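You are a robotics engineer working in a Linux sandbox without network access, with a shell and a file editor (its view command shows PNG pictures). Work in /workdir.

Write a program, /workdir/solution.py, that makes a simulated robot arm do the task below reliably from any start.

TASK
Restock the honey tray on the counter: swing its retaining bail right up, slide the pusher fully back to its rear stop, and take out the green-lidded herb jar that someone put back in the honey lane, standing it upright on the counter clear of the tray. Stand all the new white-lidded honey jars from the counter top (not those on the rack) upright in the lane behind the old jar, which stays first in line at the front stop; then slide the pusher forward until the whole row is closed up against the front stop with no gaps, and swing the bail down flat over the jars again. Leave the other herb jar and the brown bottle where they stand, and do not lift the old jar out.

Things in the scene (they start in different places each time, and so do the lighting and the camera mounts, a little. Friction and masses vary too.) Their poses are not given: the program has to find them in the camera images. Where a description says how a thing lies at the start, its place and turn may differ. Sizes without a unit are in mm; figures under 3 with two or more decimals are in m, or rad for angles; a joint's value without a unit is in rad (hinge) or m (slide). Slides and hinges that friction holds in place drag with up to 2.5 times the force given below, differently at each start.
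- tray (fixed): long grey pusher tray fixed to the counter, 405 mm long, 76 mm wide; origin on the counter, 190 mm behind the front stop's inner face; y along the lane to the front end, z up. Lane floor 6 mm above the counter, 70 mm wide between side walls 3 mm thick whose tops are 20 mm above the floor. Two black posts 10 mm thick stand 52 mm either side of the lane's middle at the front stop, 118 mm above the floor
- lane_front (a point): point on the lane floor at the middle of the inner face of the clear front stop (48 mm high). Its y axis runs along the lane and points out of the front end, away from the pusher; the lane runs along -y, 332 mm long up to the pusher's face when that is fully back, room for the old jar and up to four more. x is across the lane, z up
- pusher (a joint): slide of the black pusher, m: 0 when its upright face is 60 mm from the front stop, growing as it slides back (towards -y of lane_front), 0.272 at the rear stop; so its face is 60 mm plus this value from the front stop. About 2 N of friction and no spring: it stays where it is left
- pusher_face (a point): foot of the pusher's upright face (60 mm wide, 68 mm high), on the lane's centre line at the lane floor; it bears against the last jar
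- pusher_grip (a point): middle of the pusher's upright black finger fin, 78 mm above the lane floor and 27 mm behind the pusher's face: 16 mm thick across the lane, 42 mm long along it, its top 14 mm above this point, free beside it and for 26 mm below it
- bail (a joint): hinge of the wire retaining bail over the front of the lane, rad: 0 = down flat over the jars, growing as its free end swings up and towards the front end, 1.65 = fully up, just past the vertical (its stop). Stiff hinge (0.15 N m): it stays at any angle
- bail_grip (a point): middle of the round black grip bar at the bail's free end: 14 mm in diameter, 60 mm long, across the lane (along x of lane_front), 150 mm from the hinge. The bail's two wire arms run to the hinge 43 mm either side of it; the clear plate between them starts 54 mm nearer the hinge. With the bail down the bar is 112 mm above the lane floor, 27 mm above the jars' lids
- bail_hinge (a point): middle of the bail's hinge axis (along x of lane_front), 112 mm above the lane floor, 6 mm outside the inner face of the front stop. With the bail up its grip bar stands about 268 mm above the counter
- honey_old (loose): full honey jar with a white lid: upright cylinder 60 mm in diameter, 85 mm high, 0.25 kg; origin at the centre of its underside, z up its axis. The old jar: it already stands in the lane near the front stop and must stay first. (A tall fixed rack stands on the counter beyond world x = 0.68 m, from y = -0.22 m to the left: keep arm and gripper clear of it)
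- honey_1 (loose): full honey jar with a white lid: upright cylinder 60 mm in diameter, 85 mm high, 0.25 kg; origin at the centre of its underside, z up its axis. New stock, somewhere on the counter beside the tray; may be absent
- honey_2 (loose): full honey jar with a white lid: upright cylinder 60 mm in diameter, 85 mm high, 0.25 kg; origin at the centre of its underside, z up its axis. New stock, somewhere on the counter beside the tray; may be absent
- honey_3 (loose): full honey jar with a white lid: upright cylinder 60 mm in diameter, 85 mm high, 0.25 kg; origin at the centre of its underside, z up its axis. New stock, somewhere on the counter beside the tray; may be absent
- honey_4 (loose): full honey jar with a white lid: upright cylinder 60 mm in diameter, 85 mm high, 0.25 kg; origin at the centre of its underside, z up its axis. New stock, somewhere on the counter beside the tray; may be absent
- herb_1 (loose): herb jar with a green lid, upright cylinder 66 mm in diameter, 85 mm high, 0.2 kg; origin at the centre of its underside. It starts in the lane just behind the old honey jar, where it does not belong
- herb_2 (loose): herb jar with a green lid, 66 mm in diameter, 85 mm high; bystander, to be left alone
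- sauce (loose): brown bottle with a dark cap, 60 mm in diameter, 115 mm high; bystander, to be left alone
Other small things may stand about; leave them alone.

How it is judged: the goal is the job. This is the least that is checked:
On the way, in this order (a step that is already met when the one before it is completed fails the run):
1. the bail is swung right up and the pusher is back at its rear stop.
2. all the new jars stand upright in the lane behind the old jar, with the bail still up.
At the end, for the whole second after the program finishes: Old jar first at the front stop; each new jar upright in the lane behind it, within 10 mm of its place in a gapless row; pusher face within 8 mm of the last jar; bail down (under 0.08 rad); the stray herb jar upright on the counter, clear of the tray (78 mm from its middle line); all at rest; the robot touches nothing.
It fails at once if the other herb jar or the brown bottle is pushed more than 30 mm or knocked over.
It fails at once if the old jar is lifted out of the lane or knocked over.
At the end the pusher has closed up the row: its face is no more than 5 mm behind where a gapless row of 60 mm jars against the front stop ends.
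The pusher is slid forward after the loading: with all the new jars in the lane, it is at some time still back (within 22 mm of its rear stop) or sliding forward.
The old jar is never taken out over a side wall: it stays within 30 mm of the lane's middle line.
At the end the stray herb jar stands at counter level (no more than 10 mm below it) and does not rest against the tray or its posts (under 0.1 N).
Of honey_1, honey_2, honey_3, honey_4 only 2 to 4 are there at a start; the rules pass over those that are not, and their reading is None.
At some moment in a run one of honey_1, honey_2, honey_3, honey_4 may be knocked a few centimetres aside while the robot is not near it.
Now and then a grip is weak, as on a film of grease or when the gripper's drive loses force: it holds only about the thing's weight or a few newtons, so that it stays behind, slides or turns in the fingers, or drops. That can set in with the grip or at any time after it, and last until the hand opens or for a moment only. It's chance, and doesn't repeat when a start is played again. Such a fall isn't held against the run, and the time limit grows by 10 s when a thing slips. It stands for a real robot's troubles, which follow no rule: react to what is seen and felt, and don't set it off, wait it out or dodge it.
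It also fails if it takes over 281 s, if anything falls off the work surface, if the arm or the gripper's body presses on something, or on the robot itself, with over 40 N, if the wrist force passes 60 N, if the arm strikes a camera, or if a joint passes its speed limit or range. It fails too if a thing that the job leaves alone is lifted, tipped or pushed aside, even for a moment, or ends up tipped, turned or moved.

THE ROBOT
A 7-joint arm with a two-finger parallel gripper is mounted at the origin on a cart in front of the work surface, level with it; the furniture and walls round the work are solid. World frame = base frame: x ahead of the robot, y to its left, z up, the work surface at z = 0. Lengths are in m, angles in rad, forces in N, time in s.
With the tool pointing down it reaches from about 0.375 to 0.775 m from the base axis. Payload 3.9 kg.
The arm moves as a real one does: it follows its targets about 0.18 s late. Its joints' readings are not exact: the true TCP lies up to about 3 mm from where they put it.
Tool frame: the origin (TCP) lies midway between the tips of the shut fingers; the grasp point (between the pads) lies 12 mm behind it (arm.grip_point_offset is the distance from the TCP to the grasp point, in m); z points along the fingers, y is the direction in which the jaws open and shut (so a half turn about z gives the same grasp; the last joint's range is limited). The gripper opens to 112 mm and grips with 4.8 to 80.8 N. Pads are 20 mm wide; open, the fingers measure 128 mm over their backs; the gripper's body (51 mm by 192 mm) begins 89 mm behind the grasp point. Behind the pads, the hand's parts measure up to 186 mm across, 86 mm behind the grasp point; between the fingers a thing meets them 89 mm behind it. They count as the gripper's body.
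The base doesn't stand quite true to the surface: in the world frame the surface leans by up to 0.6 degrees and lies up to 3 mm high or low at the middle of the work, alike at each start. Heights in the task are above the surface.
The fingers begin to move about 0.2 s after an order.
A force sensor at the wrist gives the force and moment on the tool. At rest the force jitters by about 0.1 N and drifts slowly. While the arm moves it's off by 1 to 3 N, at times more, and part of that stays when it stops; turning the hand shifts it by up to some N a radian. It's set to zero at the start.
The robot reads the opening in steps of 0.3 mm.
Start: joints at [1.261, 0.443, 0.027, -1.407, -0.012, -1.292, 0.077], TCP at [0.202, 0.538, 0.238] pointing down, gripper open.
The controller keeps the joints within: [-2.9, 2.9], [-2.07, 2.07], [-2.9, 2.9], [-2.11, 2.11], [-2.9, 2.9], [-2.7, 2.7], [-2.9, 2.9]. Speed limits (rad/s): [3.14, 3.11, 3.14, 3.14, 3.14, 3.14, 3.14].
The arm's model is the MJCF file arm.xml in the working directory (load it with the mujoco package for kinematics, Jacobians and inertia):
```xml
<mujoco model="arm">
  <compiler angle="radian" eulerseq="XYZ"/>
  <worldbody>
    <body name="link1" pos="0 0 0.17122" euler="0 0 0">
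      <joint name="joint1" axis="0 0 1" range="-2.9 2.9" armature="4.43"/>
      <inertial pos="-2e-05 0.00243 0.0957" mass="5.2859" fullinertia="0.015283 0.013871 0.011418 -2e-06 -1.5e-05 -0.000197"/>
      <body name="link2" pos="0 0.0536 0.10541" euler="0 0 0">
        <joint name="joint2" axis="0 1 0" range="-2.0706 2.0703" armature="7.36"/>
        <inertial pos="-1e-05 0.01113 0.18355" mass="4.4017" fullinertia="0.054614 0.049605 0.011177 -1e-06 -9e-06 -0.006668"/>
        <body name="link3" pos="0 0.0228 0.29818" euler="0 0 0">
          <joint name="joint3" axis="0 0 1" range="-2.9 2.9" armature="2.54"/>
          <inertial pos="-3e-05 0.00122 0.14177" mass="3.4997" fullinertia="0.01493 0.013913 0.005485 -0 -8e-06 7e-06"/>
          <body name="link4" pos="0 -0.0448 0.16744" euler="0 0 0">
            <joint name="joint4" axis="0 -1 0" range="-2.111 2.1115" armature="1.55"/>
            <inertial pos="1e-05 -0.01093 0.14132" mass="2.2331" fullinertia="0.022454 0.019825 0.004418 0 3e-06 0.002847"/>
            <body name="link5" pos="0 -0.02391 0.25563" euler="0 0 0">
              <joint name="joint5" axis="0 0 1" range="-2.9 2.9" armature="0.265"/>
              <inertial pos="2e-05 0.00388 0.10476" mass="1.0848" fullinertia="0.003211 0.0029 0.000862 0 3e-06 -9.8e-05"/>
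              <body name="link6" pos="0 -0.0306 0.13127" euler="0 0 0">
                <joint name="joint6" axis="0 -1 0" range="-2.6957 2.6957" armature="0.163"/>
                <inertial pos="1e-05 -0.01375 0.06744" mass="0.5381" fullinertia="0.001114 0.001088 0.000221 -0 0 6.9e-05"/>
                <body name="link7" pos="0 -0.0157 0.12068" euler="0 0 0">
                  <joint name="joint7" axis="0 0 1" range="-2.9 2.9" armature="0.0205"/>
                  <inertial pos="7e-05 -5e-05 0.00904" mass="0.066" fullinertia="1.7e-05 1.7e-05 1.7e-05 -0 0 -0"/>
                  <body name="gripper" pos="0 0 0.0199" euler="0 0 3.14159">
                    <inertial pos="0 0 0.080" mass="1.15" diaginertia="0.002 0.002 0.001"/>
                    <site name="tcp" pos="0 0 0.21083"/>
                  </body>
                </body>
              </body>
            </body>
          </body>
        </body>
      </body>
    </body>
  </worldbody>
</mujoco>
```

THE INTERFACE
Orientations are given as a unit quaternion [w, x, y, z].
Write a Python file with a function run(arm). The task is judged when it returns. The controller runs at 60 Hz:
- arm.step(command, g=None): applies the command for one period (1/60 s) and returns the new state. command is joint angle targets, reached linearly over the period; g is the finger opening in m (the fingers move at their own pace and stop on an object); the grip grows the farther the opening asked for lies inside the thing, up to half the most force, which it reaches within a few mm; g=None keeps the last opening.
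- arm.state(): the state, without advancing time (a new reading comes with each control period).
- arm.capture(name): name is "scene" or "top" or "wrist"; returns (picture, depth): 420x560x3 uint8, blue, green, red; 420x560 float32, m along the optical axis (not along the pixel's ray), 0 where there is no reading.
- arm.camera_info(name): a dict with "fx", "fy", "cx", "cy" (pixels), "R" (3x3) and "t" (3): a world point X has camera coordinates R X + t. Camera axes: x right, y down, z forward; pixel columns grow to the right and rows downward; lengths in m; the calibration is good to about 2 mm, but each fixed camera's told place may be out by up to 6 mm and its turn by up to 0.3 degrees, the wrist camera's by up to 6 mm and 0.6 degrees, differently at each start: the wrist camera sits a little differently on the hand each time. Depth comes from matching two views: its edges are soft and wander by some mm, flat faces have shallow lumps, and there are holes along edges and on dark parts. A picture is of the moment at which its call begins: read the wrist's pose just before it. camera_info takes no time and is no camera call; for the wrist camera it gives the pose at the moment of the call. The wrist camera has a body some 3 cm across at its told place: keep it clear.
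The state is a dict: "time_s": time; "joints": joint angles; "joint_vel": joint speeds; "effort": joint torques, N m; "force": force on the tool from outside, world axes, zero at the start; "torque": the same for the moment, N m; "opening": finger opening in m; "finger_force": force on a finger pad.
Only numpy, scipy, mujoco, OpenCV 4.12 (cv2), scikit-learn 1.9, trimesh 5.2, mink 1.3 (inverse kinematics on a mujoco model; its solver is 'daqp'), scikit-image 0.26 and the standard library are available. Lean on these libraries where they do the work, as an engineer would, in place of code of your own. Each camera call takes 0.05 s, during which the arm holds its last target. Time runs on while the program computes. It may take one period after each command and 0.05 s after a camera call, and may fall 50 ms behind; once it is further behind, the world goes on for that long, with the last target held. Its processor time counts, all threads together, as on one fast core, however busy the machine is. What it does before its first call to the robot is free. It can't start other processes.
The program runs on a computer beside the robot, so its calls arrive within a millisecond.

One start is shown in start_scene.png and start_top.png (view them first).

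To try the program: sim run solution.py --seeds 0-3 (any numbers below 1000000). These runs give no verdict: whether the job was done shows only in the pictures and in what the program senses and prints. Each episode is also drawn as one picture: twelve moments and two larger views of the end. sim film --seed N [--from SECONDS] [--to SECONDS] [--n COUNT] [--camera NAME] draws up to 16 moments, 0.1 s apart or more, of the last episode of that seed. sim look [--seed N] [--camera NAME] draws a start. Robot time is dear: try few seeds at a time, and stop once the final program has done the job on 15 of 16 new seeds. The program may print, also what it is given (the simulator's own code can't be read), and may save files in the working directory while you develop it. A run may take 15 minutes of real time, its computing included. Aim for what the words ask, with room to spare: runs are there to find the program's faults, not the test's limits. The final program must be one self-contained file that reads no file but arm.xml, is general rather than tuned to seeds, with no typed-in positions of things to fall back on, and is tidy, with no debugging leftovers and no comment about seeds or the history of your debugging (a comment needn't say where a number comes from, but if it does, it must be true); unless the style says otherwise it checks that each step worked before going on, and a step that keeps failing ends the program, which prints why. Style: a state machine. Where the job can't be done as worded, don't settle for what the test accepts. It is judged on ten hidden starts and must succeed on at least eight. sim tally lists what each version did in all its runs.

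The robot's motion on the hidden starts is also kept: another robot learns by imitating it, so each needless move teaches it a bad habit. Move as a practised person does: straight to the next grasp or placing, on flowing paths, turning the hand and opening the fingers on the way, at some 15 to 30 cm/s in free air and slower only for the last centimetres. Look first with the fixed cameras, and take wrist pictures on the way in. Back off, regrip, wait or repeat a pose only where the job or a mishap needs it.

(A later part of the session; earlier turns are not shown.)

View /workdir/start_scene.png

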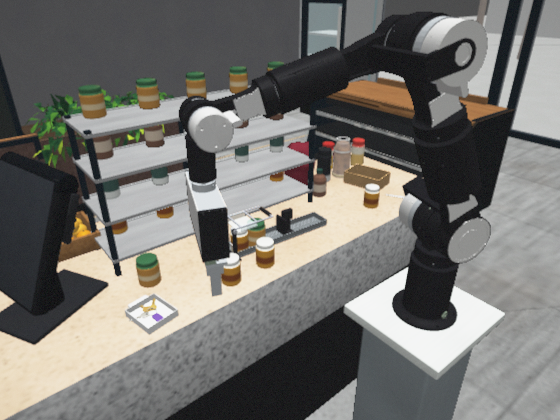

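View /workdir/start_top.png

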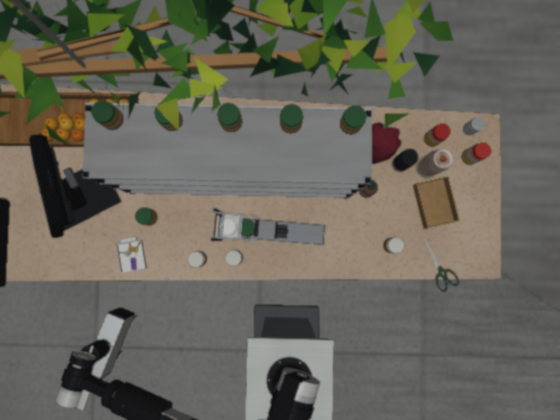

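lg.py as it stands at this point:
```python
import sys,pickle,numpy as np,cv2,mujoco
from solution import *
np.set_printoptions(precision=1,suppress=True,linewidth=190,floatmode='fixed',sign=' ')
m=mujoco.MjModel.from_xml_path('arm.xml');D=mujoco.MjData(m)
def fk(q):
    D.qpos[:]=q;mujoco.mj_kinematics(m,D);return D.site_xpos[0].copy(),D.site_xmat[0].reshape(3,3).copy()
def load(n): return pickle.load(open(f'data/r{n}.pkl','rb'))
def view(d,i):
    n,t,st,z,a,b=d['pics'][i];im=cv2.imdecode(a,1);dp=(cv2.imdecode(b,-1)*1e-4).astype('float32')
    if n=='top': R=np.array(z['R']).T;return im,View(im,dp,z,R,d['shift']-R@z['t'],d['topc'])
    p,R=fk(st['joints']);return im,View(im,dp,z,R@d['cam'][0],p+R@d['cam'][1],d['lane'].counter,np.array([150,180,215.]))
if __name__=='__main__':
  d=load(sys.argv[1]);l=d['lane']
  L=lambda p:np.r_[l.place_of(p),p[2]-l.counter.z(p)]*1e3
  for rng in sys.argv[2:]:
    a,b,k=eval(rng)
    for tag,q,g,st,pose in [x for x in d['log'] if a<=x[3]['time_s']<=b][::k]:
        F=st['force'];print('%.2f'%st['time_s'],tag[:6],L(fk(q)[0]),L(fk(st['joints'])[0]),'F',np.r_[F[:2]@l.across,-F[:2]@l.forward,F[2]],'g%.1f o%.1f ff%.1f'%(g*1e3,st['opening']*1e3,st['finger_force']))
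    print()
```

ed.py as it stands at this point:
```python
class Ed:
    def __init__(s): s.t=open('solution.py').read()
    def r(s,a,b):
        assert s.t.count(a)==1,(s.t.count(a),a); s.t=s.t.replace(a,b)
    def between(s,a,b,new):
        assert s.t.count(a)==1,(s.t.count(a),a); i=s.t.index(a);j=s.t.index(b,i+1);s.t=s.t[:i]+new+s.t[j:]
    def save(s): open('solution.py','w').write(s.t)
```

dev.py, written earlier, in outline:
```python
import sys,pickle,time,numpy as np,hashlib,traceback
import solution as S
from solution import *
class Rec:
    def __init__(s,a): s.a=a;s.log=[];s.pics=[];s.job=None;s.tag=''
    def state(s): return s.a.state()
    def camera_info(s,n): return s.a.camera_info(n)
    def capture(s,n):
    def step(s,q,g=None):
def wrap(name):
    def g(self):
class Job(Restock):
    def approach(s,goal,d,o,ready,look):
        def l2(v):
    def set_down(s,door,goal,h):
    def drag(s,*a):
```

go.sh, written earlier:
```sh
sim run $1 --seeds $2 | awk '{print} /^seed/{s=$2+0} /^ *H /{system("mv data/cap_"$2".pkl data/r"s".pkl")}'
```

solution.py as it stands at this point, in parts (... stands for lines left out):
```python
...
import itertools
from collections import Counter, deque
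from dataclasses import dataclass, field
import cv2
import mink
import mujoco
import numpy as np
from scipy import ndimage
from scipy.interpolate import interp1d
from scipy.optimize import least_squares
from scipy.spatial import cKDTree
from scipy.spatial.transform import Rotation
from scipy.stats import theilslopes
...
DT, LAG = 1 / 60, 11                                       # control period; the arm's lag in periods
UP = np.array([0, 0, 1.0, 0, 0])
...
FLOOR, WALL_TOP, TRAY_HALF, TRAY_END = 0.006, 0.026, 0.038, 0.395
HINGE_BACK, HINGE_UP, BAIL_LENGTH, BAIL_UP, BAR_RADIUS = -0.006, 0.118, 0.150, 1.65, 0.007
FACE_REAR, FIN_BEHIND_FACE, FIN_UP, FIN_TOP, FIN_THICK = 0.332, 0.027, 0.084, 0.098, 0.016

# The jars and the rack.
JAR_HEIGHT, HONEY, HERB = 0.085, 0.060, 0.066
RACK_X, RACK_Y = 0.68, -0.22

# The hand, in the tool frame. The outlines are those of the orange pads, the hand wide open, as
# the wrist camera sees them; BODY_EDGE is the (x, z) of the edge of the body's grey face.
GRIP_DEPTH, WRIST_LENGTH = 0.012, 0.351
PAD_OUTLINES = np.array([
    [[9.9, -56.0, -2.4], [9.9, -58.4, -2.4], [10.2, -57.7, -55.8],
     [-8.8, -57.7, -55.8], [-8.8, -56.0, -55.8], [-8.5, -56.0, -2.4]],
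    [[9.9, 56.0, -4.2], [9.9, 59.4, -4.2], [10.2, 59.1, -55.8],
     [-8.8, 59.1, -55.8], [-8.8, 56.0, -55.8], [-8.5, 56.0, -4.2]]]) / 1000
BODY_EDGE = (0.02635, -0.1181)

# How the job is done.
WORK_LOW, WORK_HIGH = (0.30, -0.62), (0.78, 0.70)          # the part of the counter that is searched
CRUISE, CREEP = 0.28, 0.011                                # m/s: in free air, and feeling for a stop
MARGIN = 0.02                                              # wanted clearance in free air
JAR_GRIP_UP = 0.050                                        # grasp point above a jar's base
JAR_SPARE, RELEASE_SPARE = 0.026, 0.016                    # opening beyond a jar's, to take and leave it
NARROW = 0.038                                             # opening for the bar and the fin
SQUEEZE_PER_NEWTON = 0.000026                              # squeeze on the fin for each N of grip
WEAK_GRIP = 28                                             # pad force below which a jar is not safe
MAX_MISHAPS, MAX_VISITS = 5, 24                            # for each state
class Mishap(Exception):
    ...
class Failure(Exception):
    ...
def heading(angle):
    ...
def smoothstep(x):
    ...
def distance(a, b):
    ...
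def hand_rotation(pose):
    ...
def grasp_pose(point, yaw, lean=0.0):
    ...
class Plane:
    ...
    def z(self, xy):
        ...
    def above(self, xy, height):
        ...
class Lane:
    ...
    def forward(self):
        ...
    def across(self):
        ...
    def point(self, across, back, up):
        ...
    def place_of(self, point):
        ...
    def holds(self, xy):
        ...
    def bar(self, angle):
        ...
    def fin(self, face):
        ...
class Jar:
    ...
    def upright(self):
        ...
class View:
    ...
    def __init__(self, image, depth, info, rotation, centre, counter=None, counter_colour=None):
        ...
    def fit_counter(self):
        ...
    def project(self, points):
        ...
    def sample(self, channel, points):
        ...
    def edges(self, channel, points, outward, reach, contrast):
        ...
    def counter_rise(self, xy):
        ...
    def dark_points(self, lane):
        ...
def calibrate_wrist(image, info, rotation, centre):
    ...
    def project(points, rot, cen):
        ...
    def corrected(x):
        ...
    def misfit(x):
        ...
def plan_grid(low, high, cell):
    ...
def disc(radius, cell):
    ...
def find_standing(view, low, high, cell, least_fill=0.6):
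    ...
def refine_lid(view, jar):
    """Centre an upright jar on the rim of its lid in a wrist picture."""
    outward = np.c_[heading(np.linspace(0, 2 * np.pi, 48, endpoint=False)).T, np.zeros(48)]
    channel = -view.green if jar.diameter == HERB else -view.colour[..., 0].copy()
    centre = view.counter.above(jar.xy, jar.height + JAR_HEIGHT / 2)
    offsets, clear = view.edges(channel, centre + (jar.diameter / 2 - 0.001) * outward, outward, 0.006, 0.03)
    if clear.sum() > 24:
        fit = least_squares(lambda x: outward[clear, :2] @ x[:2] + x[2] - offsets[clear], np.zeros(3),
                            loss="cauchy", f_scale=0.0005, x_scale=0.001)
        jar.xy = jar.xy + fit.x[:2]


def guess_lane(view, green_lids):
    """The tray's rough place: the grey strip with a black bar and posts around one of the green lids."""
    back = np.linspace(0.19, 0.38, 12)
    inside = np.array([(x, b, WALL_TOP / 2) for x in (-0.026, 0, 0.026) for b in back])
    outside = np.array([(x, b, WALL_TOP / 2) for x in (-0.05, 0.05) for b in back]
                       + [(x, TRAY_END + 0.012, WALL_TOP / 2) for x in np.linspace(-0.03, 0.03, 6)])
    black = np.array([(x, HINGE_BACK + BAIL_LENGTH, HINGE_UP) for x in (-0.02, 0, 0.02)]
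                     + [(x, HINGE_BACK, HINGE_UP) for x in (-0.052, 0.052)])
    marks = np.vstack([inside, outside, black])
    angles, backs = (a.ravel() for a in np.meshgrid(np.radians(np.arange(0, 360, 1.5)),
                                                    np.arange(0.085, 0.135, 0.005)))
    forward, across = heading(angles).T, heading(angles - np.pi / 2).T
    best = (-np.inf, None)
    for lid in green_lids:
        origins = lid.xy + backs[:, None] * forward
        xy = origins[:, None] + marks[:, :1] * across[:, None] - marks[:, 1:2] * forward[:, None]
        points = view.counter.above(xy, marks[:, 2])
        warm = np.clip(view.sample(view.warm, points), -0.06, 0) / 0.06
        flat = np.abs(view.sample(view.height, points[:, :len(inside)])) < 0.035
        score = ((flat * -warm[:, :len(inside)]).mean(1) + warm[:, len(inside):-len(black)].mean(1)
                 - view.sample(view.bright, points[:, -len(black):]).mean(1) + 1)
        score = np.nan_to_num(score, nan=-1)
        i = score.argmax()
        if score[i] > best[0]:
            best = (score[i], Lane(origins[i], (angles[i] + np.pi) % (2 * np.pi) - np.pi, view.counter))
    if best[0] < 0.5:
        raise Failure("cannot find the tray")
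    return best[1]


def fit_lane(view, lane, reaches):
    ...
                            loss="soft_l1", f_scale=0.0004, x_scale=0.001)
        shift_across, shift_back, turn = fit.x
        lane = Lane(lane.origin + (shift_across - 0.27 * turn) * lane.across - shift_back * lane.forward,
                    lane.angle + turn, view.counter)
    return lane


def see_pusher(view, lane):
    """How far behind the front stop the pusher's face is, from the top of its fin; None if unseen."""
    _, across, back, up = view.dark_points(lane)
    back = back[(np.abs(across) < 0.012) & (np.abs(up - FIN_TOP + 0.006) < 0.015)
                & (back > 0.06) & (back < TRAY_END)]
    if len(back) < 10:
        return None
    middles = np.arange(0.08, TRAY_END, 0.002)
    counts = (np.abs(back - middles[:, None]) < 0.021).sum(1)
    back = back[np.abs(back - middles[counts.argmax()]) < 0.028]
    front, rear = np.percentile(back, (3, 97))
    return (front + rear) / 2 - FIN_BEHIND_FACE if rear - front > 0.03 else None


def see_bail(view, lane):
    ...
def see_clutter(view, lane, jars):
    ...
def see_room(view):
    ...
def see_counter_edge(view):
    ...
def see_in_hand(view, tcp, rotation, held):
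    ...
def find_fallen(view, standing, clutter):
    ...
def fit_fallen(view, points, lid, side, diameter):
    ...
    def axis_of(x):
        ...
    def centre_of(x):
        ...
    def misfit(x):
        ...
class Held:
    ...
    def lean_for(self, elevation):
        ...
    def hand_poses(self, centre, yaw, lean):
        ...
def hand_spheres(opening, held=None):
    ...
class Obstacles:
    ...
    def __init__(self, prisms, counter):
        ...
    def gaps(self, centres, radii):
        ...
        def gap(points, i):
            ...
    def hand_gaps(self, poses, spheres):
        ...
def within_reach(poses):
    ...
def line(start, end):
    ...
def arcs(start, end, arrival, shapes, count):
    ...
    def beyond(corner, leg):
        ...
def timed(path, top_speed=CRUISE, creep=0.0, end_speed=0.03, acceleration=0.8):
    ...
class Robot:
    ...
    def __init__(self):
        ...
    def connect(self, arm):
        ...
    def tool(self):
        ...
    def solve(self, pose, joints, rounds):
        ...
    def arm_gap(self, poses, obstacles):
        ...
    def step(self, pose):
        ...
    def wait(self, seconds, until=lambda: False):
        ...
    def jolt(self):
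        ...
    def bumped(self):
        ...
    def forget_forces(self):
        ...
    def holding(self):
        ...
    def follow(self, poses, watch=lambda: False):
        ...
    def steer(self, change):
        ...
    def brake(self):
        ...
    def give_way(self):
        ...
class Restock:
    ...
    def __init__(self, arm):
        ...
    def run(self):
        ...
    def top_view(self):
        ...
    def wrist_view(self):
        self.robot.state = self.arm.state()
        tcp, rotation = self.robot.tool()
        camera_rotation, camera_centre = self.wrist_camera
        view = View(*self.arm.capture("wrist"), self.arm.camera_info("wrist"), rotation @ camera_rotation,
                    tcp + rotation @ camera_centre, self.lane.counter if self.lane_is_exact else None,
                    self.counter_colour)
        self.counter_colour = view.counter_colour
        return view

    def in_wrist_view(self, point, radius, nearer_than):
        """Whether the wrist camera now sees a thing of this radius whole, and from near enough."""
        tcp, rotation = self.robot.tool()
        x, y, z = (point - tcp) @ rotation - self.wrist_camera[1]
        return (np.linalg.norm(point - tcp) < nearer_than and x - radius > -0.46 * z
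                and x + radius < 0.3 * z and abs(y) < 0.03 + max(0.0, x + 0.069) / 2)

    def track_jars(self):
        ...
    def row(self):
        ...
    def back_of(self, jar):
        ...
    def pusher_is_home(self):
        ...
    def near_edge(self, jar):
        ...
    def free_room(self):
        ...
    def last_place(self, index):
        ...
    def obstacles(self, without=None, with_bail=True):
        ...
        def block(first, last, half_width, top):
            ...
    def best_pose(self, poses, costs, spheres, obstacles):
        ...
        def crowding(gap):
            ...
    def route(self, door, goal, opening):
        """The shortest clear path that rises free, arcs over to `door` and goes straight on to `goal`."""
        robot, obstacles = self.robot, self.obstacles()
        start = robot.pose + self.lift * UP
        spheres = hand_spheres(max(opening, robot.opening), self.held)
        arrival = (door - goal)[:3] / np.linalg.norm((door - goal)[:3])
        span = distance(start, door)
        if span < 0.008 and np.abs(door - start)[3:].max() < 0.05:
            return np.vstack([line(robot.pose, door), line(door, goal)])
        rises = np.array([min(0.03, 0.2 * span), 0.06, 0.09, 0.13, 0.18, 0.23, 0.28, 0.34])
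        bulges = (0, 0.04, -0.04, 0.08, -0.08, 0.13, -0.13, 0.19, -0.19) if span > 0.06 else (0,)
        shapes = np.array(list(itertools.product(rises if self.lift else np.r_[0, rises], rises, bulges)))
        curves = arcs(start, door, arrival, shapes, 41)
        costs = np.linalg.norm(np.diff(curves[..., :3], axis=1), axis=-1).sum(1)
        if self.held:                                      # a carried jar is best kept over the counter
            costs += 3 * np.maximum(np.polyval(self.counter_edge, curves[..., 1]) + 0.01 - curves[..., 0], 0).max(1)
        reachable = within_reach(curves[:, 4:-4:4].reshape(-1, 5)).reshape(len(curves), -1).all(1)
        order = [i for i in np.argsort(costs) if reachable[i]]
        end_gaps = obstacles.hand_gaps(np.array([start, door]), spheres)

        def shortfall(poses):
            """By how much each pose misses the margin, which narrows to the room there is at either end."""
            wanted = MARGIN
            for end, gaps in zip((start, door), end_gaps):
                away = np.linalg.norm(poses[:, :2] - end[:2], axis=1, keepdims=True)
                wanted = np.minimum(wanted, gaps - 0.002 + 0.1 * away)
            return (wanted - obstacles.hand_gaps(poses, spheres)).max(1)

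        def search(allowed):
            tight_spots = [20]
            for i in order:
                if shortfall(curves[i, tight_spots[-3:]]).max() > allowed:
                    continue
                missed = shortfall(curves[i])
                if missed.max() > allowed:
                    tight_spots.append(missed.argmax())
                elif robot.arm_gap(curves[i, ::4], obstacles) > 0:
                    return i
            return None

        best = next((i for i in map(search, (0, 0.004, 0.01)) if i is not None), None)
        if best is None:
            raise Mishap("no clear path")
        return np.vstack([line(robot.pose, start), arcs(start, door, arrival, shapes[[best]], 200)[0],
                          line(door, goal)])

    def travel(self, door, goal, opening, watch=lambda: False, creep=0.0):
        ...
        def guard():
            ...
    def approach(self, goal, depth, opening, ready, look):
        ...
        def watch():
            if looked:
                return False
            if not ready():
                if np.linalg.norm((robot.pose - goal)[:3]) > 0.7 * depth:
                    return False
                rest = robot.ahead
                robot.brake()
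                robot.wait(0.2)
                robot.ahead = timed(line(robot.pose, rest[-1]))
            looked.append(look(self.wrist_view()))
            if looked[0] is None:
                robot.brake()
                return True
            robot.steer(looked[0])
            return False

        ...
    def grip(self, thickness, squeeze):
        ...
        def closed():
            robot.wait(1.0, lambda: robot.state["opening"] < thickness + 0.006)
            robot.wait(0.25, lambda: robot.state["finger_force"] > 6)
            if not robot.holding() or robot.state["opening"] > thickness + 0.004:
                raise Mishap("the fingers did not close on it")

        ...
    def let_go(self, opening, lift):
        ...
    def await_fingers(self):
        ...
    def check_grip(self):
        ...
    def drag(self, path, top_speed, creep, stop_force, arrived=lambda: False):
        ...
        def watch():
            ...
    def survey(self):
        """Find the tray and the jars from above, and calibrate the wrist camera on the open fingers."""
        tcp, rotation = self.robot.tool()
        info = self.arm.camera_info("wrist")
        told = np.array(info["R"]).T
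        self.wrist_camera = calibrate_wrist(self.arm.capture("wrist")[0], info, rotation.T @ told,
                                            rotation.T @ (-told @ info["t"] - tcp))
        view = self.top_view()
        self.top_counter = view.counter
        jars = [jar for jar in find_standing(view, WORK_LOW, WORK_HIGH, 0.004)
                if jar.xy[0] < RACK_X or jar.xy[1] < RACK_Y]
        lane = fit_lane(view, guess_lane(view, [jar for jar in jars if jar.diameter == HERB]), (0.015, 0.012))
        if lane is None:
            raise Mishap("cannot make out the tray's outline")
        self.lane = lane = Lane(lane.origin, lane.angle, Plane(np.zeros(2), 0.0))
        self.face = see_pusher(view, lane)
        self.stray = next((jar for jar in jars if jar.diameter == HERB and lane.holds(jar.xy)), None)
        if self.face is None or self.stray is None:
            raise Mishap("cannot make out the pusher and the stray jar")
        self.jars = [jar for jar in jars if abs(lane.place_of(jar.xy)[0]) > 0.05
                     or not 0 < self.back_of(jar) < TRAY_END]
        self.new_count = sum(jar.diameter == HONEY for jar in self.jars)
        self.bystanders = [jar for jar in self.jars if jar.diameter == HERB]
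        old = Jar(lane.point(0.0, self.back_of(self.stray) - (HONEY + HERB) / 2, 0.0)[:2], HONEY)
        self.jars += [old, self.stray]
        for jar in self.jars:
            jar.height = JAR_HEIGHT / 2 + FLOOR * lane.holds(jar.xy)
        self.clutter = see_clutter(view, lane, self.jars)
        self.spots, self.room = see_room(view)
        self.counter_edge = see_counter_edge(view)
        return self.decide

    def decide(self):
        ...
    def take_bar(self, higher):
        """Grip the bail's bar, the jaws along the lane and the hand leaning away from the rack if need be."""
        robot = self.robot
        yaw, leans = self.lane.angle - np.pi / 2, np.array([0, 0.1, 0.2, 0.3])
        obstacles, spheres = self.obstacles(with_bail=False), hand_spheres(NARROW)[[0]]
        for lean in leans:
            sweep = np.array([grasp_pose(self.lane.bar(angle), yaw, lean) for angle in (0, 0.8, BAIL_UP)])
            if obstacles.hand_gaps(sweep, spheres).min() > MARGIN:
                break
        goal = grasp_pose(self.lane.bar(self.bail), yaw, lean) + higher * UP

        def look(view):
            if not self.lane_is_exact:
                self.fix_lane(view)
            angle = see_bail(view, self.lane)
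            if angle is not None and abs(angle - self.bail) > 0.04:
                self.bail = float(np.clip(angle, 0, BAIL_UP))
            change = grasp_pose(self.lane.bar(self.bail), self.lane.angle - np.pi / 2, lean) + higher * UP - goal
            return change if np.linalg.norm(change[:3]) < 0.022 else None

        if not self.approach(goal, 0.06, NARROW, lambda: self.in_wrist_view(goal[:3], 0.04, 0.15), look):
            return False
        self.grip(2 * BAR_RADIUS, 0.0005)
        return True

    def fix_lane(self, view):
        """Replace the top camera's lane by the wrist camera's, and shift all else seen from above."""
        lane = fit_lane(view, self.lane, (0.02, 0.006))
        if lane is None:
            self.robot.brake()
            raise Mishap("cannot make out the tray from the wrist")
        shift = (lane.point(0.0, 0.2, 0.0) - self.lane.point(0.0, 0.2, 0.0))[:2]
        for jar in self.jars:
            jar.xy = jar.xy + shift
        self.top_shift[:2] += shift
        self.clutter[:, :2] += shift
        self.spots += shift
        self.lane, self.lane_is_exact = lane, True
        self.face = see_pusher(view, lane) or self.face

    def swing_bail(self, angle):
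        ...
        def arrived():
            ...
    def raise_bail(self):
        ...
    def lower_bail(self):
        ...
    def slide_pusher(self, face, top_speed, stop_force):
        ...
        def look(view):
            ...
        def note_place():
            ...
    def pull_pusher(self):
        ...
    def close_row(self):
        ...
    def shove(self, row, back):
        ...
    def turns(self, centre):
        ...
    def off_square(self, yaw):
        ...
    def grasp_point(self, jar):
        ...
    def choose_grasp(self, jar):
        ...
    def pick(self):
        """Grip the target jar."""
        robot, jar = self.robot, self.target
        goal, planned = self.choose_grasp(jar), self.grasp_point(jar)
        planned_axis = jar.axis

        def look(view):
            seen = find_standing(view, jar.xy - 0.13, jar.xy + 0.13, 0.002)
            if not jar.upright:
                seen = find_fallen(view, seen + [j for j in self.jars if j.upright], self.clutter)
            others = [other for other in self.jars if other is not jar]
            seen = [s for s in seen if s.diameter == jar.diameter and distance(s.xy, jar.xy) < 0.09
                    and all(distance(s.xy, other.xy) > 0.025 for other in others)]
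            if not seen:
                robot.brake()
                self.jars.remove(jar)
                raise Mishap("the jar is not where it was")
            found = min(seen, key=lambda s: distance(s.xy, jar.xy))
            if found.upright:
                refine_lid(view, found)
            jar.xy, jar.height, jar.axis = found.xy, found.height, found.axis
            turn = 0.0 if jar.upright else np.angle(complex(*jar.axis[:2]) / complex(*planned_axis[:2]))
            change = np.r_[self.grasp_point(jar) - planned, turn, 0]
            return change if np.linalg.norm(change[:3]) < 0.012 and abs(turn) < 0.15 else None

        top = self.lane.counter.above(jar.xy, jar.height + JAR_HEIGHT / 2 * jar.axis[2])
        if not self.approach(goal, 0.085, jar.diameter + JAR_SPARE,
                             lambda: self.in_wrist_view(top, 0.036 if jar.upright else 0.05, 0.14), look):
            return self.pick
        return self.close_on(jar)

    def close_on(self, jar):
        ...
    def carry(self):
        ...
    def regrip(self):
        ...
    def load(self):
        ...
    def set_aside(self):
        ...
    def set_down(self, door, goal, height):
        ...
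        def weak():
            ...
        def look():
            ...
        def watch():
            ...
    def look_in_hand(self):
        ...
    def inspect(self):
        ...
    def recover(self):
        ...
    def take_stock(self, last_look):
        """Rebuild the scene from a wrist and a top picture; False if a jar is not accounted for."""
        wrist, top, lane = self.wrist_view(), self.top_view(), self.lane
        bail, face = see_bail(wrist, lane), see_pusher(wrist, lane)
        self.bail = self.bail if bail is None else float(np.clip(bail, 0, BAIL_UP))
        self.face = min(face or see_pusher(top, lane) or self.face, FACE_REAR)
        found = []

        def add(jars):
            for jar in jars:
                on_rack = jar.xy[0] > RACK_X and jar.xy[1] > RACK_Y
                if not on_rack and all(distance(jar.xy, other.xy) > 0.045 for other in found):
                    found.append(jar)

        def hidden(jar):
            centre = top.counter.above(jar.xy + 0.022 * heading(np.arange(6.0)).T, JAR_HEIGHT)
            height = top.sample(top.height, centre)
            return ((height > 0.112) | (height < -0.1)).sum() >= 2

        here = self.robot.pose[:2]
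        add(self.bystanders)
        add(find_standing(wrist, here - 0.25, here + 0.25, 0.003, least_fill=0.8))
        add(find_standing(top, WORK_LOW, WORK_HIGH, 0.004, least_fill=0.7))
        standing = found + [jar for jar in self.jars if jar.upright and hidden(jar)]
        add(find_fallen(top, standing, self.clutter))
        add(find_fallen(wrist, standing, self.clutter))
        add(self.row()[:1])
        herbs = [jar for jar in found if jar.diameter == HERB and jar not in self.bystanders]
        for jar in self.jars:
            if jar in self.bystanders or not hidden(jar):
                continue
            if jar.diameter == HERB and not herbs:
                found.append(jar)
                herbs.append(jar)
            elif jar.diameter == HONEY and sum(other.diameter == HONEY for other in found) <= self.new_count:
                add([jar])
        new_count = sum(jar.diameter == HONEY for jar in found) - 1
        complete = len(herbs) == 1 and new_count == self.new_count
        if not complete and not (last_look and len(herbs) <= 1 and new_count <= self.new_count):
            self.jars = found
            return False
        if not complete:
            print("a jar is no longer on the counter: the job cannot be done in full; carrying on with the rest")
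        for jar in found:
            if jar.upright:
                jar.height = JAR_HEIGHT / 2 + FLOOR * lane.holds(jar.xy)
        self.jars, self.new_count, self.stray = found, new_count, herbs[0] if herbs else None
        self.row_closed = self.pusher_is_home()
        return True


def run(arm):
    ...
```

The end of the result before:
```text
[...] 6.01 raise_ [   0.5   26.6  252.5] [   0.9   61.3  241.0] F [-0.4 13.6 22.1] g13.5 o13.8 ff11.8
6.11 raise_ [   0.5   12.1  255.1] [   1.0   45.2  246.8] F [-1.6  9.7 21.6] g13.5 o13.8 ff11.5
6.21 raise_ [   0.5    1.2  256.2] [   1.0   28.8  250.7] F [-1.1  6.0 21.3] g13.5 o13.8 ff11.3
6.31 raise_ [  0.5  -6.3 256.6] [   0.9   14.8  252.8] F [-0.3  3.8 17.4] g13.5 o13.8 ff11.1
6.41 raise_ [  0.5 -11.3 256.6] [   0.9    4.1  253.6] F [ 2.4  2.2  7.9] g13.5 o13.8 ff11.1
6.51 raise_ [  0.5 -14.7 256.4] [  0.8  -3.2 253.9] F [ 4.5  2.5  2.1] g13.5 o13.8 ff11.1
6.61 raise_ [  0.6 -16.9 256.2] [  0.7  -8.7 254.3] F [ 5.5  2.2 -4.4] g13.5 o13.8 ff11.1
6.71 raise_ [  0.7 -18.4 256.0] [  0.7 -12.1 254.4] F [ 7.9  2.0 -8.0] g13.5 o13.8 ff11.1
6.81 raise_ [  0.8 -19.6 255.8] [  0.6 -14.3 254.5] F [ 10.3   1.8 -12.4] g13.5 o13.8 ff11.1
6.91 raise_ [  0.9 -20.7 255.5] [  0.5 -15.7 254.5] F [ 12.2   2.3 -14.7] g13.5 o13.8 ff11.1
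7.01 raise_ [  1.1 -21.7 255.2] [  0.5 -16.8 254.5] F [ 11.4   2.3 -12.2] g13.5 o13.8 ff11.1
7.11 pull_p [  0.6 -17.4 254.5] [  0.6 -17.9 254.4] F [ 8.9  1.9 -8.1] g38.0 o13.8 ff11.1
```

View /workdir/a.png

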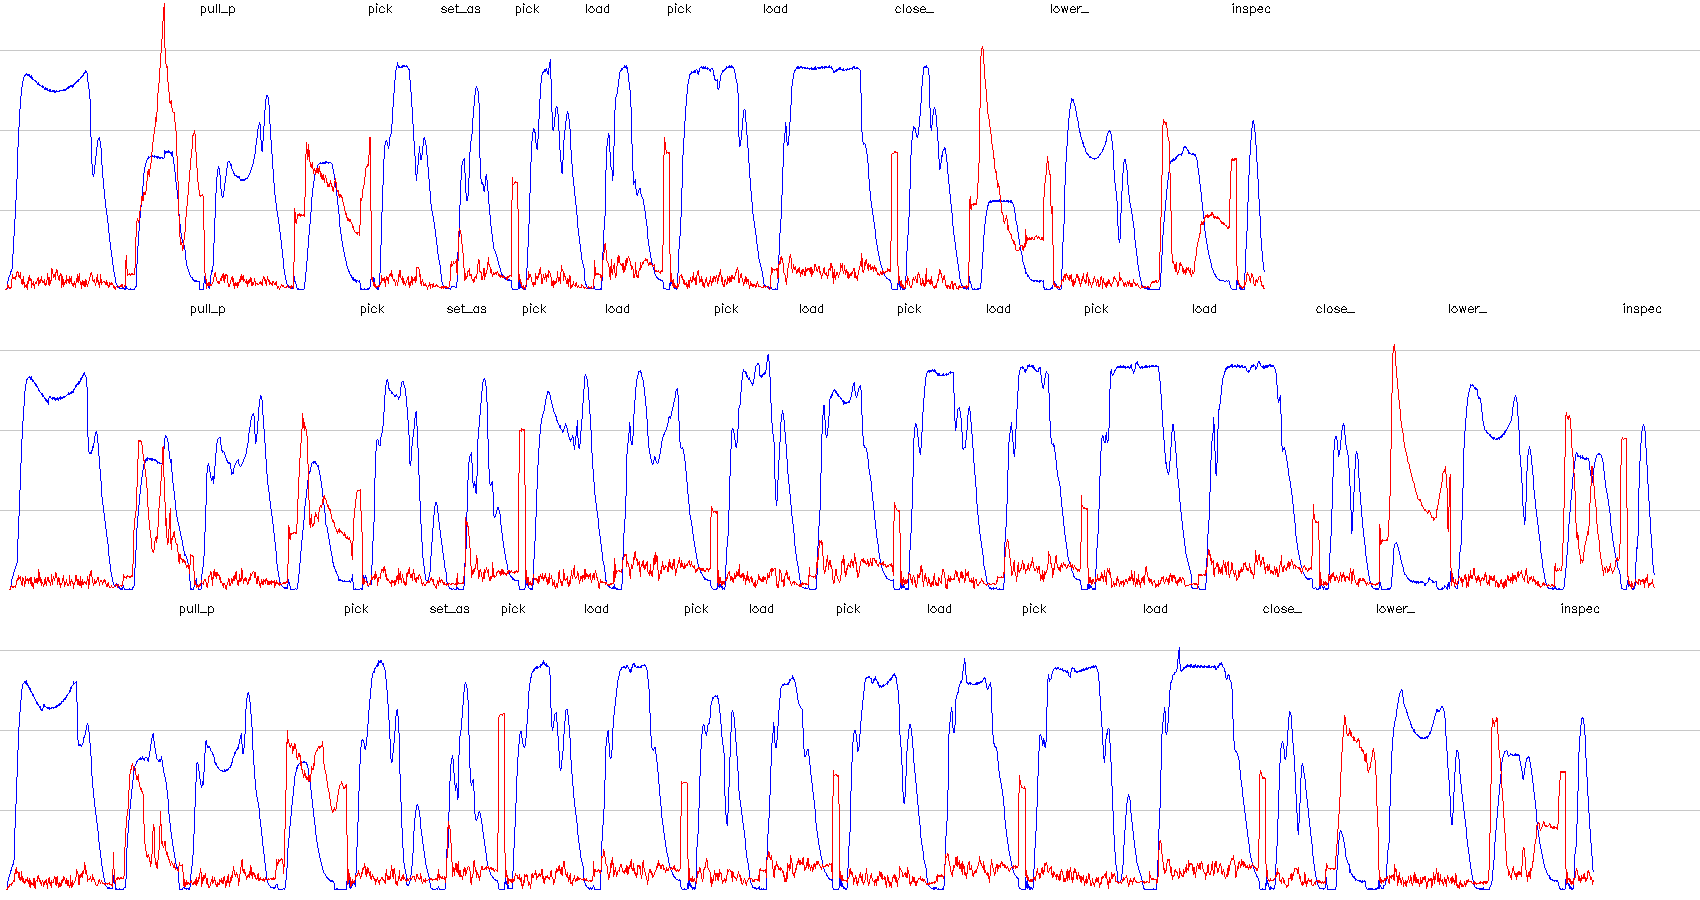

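```bash
cd /workdir; python3 - <<'E'
from lg import *
X=[]
for i in range(32):
    d=pickle.load(open(f'data/s{i}.pkl','rb'));(im,dp),z=d['wrist'];p,Rt=fk(d['state']['joints']);R=np.array(z['R'])
    Rc,c=calibrate_wrist(im,z,Rt.T@R.T,Rt.T@(-R.T@z['t']-p))
    g=im[250:340,335:345].mean((1,2));v=250+np.diff(g).argmin()+.5
    ray=Rc@np.array([(340-z['cx'])/z['fx'],(v-z['cy'])/z['fy'],1]);X.append((c+ray*(-.101-c[2])/ray[2])[0]*1e3)
    (im,dp),z=d['top'];R=np.array(z['R']);v=View(im,dp,z,R.T,-R.T@z['t']);J=find_standing(v,WORK_LOW,WORK_HIGH,.004);l=fit_lane(v,guess_lane(v,[j for j in J if j.diameter==HERB]),(.015,.012))
    print(i,see_pusher(v,l) is not None,sum(j.diameter==HONEY and abs(l.place_of(j.xy)[0])>.05 or j.diameter==HONEY and not 0<l.place_of(j.xy)[1]<.4 for j in J),end=' | ')
print(np.array(X))
E
```

```text
0 True 4 | 1 False 4 | 2 True 4 | 3 True 4 | 4 True 3 | 5 False 3 | 6 False 3 | 7 False 4 | 8 True 4 | 9 True 3 | 10 True 4 | 11 True 3 | 12 True 2 | 13 False 4 | 14 False 4 | 15 True 4 | 16 False 4 | 17 True 4 | 18 True 4 | 19 True 2 | 20 True 3 | 21 False 3 | 22 True 4 | 23 False 4 | 24 False 2 | 25 True 2 | 26 True 2 | 27 True 4 | 28 False 4 | 29 True 2 | 30 True 4 | 31 False 2 | [ 20.8  21.1  20.7  21.4  21.9  21.9  21.1  21.4  21.0  20.9  21.0  20.8  21.3  21.1  21.0  21.4  20.8  21.6  20.7  20.9  21.2  21.4  21.2  21.0  21.8  21.0  20.8  21.4  21.6  20.6  20.8
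  21.8]
```

```bash
cd /workdir; python3 - <<'E'
from ed import Ed
e=Ed()
e.r('''def see_pusher(view, lane):
    """How far behind the front stop the pusher's face is, from the top of its fin; None if unseen."""''','''def see_pusher(view, lane, least_length=0.03):
    """How far behind the front stop the pusher's face is, from its fin; None if too little of that shows."""''')
e.r("if rear - front > 0.03 else","if rear - front > least_length else")
e.r("        self.face = see_pusher(view, lane)\n        self.stray","        self.face = see_pusher(view, lane, 0.012)\n        self.stray")
e.r("see_pusher(top, lane) or","see_pusher(top, lane, 0.02) or")
e.r("BODY_EDGE = (0.02635, -0.1181)\n","BODY_EDGE, BODY_CORNER = (0.02635, -0.1181), (0.0212, -0.101)\n")
e.r("# the wrist camera sees them; BODY_EDGE is the (x, z) of the edge of the body's grey face.","# the wrist camera sees them. BODY_EDGE is the (x, z) of the edge of the body's grey face, and\n# BODY_CORNER that of the edge beyond which the body hides everything from the camera.")
e.between("        view = View(*self.arm.capture(\"wrist\")","        self.counter_colour = view",'''        info = self.arm.camera_info("wrist")
        _, down, ahead = (np.array([BODY_CORNER[0], 0, BODY_CORNER[1]]) - camera_centre) @ camera_rotation
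        rows = int(info["cy"] + info["fy"] * down / ahead) - 3
        image, depth = self.arm.capture("wrist")
        view = View(image[:rows], depth[:rows], info, rotation @ camera_rotation, tcp + rotation @ camera_centre,
                    self.lane.counter if self.lane_is_exact else None, self.counter_colour)
''')
e.r('''        x, y, z = (point - tcp) @ rotation - self.wrist_camera[1]
        return (np.linalg.norm(point - tcp) < nearer_than and x - radius > -0.46 * z
''','''        camera = self.wrist_camera[1]
        x, y, z = (point - tcp) @ rotation - camera
        hidden_slope = (BODY_CORNER[0] - camera[0]) / (BODY_CORNER[1] - camera[2])
        return (np.linalg.norm(point - tcp) < nearer_than and x - radius > hidden_slope * z
''')
e.r("sees a thing of this radius whole, and from near enough","sees this far around a point, and from near enough")
e.between("    centre = view.counter.above(jar.xy, jar.height + JAR_HEIGHT / 2)\n    offsets","def guess_lane",'''    for reach in (0.007, 0.004):
        rim = view.counter.above(jar.xy, jar.height + JAR_HEIGHT / 2) + (jar.diameter / 2 - 0.002) * outward
        offsets, clear = view.edges(channel, rim, outward, reach, 0.03)
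        if clear.sum() < 20:
            return
        terms = np.c_[outward[clear, :2], np.ones(clear.sum())]
        fit = least_squares(lambda x: terms @ x - offsets[clear], np.zeros(3), lambda x: terms,
                            loss="soft_l1", f_scale=0.0004, x_scale=0.001)
        jar.xy = jar.xy + fit.x[:2]


''')
e.r("self.approach(goal, 0.085, jar.diameter + JAR_SPARE,","self.approach(goal, 0.09, jar.diameter + JAR_SPARE,")
e.r("0.036 if jar.upright else 0.05, 0.14)","0.024 if jar.upright else 0.035, 0.14)")
e.r("> 0.7 * depth:","> 0.62 * depth:")
e.r("        if not self.approach(goal, 0.06, NARROW, lambda: self.in_wrist_view(goal[:3], 0.04, 0.15), look):","        depth, around = (0.035, 0.0) if self.lane_is_exact else (0.06, 0.04)\n        if not self.approach(goal, depth, NARROW, lambda: self.in_wrist_view(goal[:3], around, 0.15), look):")
e.r("self.grip(2 * BAR_RADIUS, 0.0005)","self.grip(2 * BAR_RADIUS, 0.00035 + 0.0002 * (self.mishaps[\"raise_bail\"] + self.mishaps[\"lower_bail\"]))")
e.r("robot.state[\"finger_force\"] > 6)","robot.state[\"finger_force\"] > 4)")
e.r("        if self.held:                                      # a carried","""        steps = np.diff(curves[..., :3], axis=1)
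        steps /= np.linalg.norm(steps, axis=-1, keepdims=True) + 1e-9
        costs += 0.03 * (np.diff(steps, axis=1) ** 2).sum((1, 2))     # tight corners force a near stop
        if self.held:                                      # a carried""")
e.save()
E
python3 - <<'E'
from lg import *
# lid refinement against the grasp actually made, on recorded approach pictures
for n in (0,9,13,25,2):
  d=load(n)
  for i,p in enumerate(d['pics']):
    if p[0]=='wrist' and p[1]=='pick':
        im,v=view(d,i);t=fk(p[2]['joints'])[0]
        J=find_standing(v,t[:2]-.15,t[:2]+.15,.002);j=min(J,key=lambda j:distance(j.xy,t));a=j.xy.copy();refine_lid(v,j);print((j.xy-a)*1e3,end='')
  print()
E
cat > dev4.py <<'E'
# development only: lay the first stock jar (or the stray) on its side, then let the program recover
import sys,os;sys.path.insert(0,'/workdir')
import dev
from dev import *
which,yaw,dx,dy=eval(open('/workdir/inj.txt').read())
carry=Job.carry
def c2(self):
    r=self.robot
    if not hasattr(self,'injected') and (self.held.jar is self.stray)==(which=='herb'):
        self.injected=1;self.await_fingers();h=self.held
        goal=h.hand_poses(self.lane.counter.above(self.lane.point(dx,dy,0.)[:2],.062 if dx else .068),[self.lane.angle+yaw],1.0 )[0]
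        self.travel(goal+.06*UP,goal,r.opening);r.wait(.3);r.opening=.1;r.wait(.8)
        r.follow(timed(line(r.pose,r.pose+.12*UP)));p=r.pose.copy();p[4]=0;r.follow(timed(np.linspace(r.pose,p,50)))
        raise Mishap('injected')
    return carry(self)
c2.__name__='carry';Job.carry=c2
run=dev.run
E
echo "('honey',-3.14,.12,.25)" > inj.txt; sh go.sh dev4.py 24
```

```text
[-0.2 -1.0][-0.5  0.9][-0.0 -0.2][-1.7 -2.1][ 0.0  0.3]
[ 0.1 -1.1][ 0.1 -0.8][ 1.2  0.4][ 0.2  0.1]
[-0.4 -0.5][ 0.0 -0.4][-0.1 -0.0][-0.0 -0.7][-0.0 -0.1]
[-0.2 -0.9][-0.2  0.6][ 0.1 -0.1]
[-0.1 -0.8][ 0.9  0.3][-0.1 -1.1][-0.9 -0.7][-0.4  0.5]
seed 24: stopped at 34.19 s: the arm or the gripper's body pressed on something with over 40 N (gripper body/arm wrist3 on rack_2_c1) (34.19 s, 0.18 s of it while the program computed)
  peaks (forces smoothed over 0.04 s; joint_speed as a share of its limit): {'wrist_N': 36.15, 'joint_speed': 0.65}
  printed:
    30.4 s, carry: injected
    32.2 s, pick: bumped into something
seed 24 drawn, picture: /workdir/pics/film_46_24.png
1 run
```

View /workdir/pics/film_46_24.png

```bash
cd /workdir; sim film --seed 24 --from 27 --to 34.2 --n 12 --camera top; sim film --seed 24 --from 29 --to 34.2 --n 8 --camera wrist
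```

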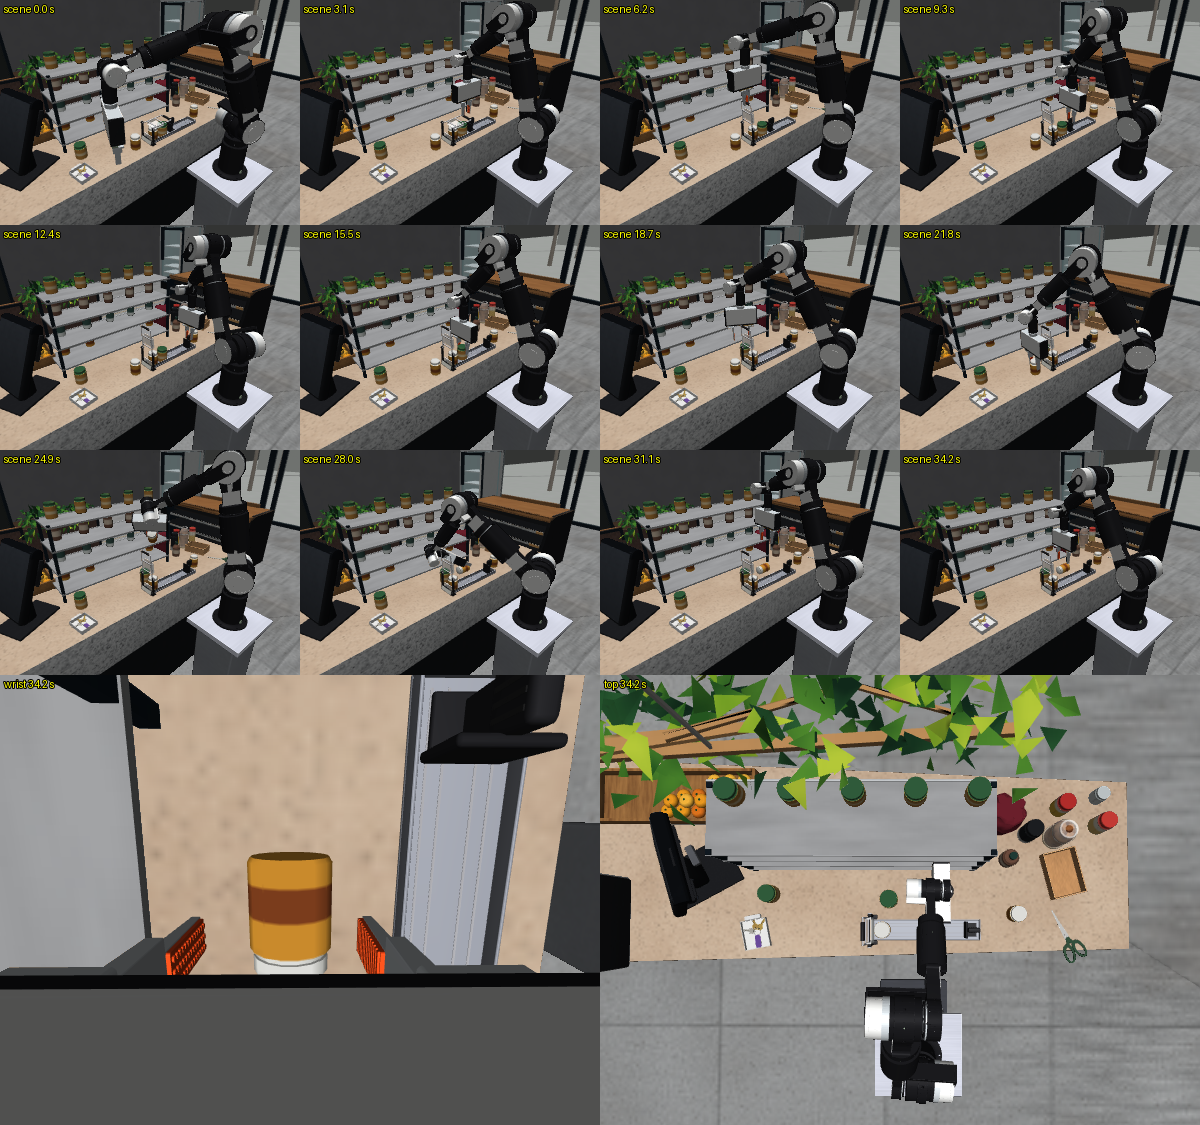

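```text
picture: /workdir/pics/part_3_24.png
picture: /workdir/pics/part_4_24.png
```

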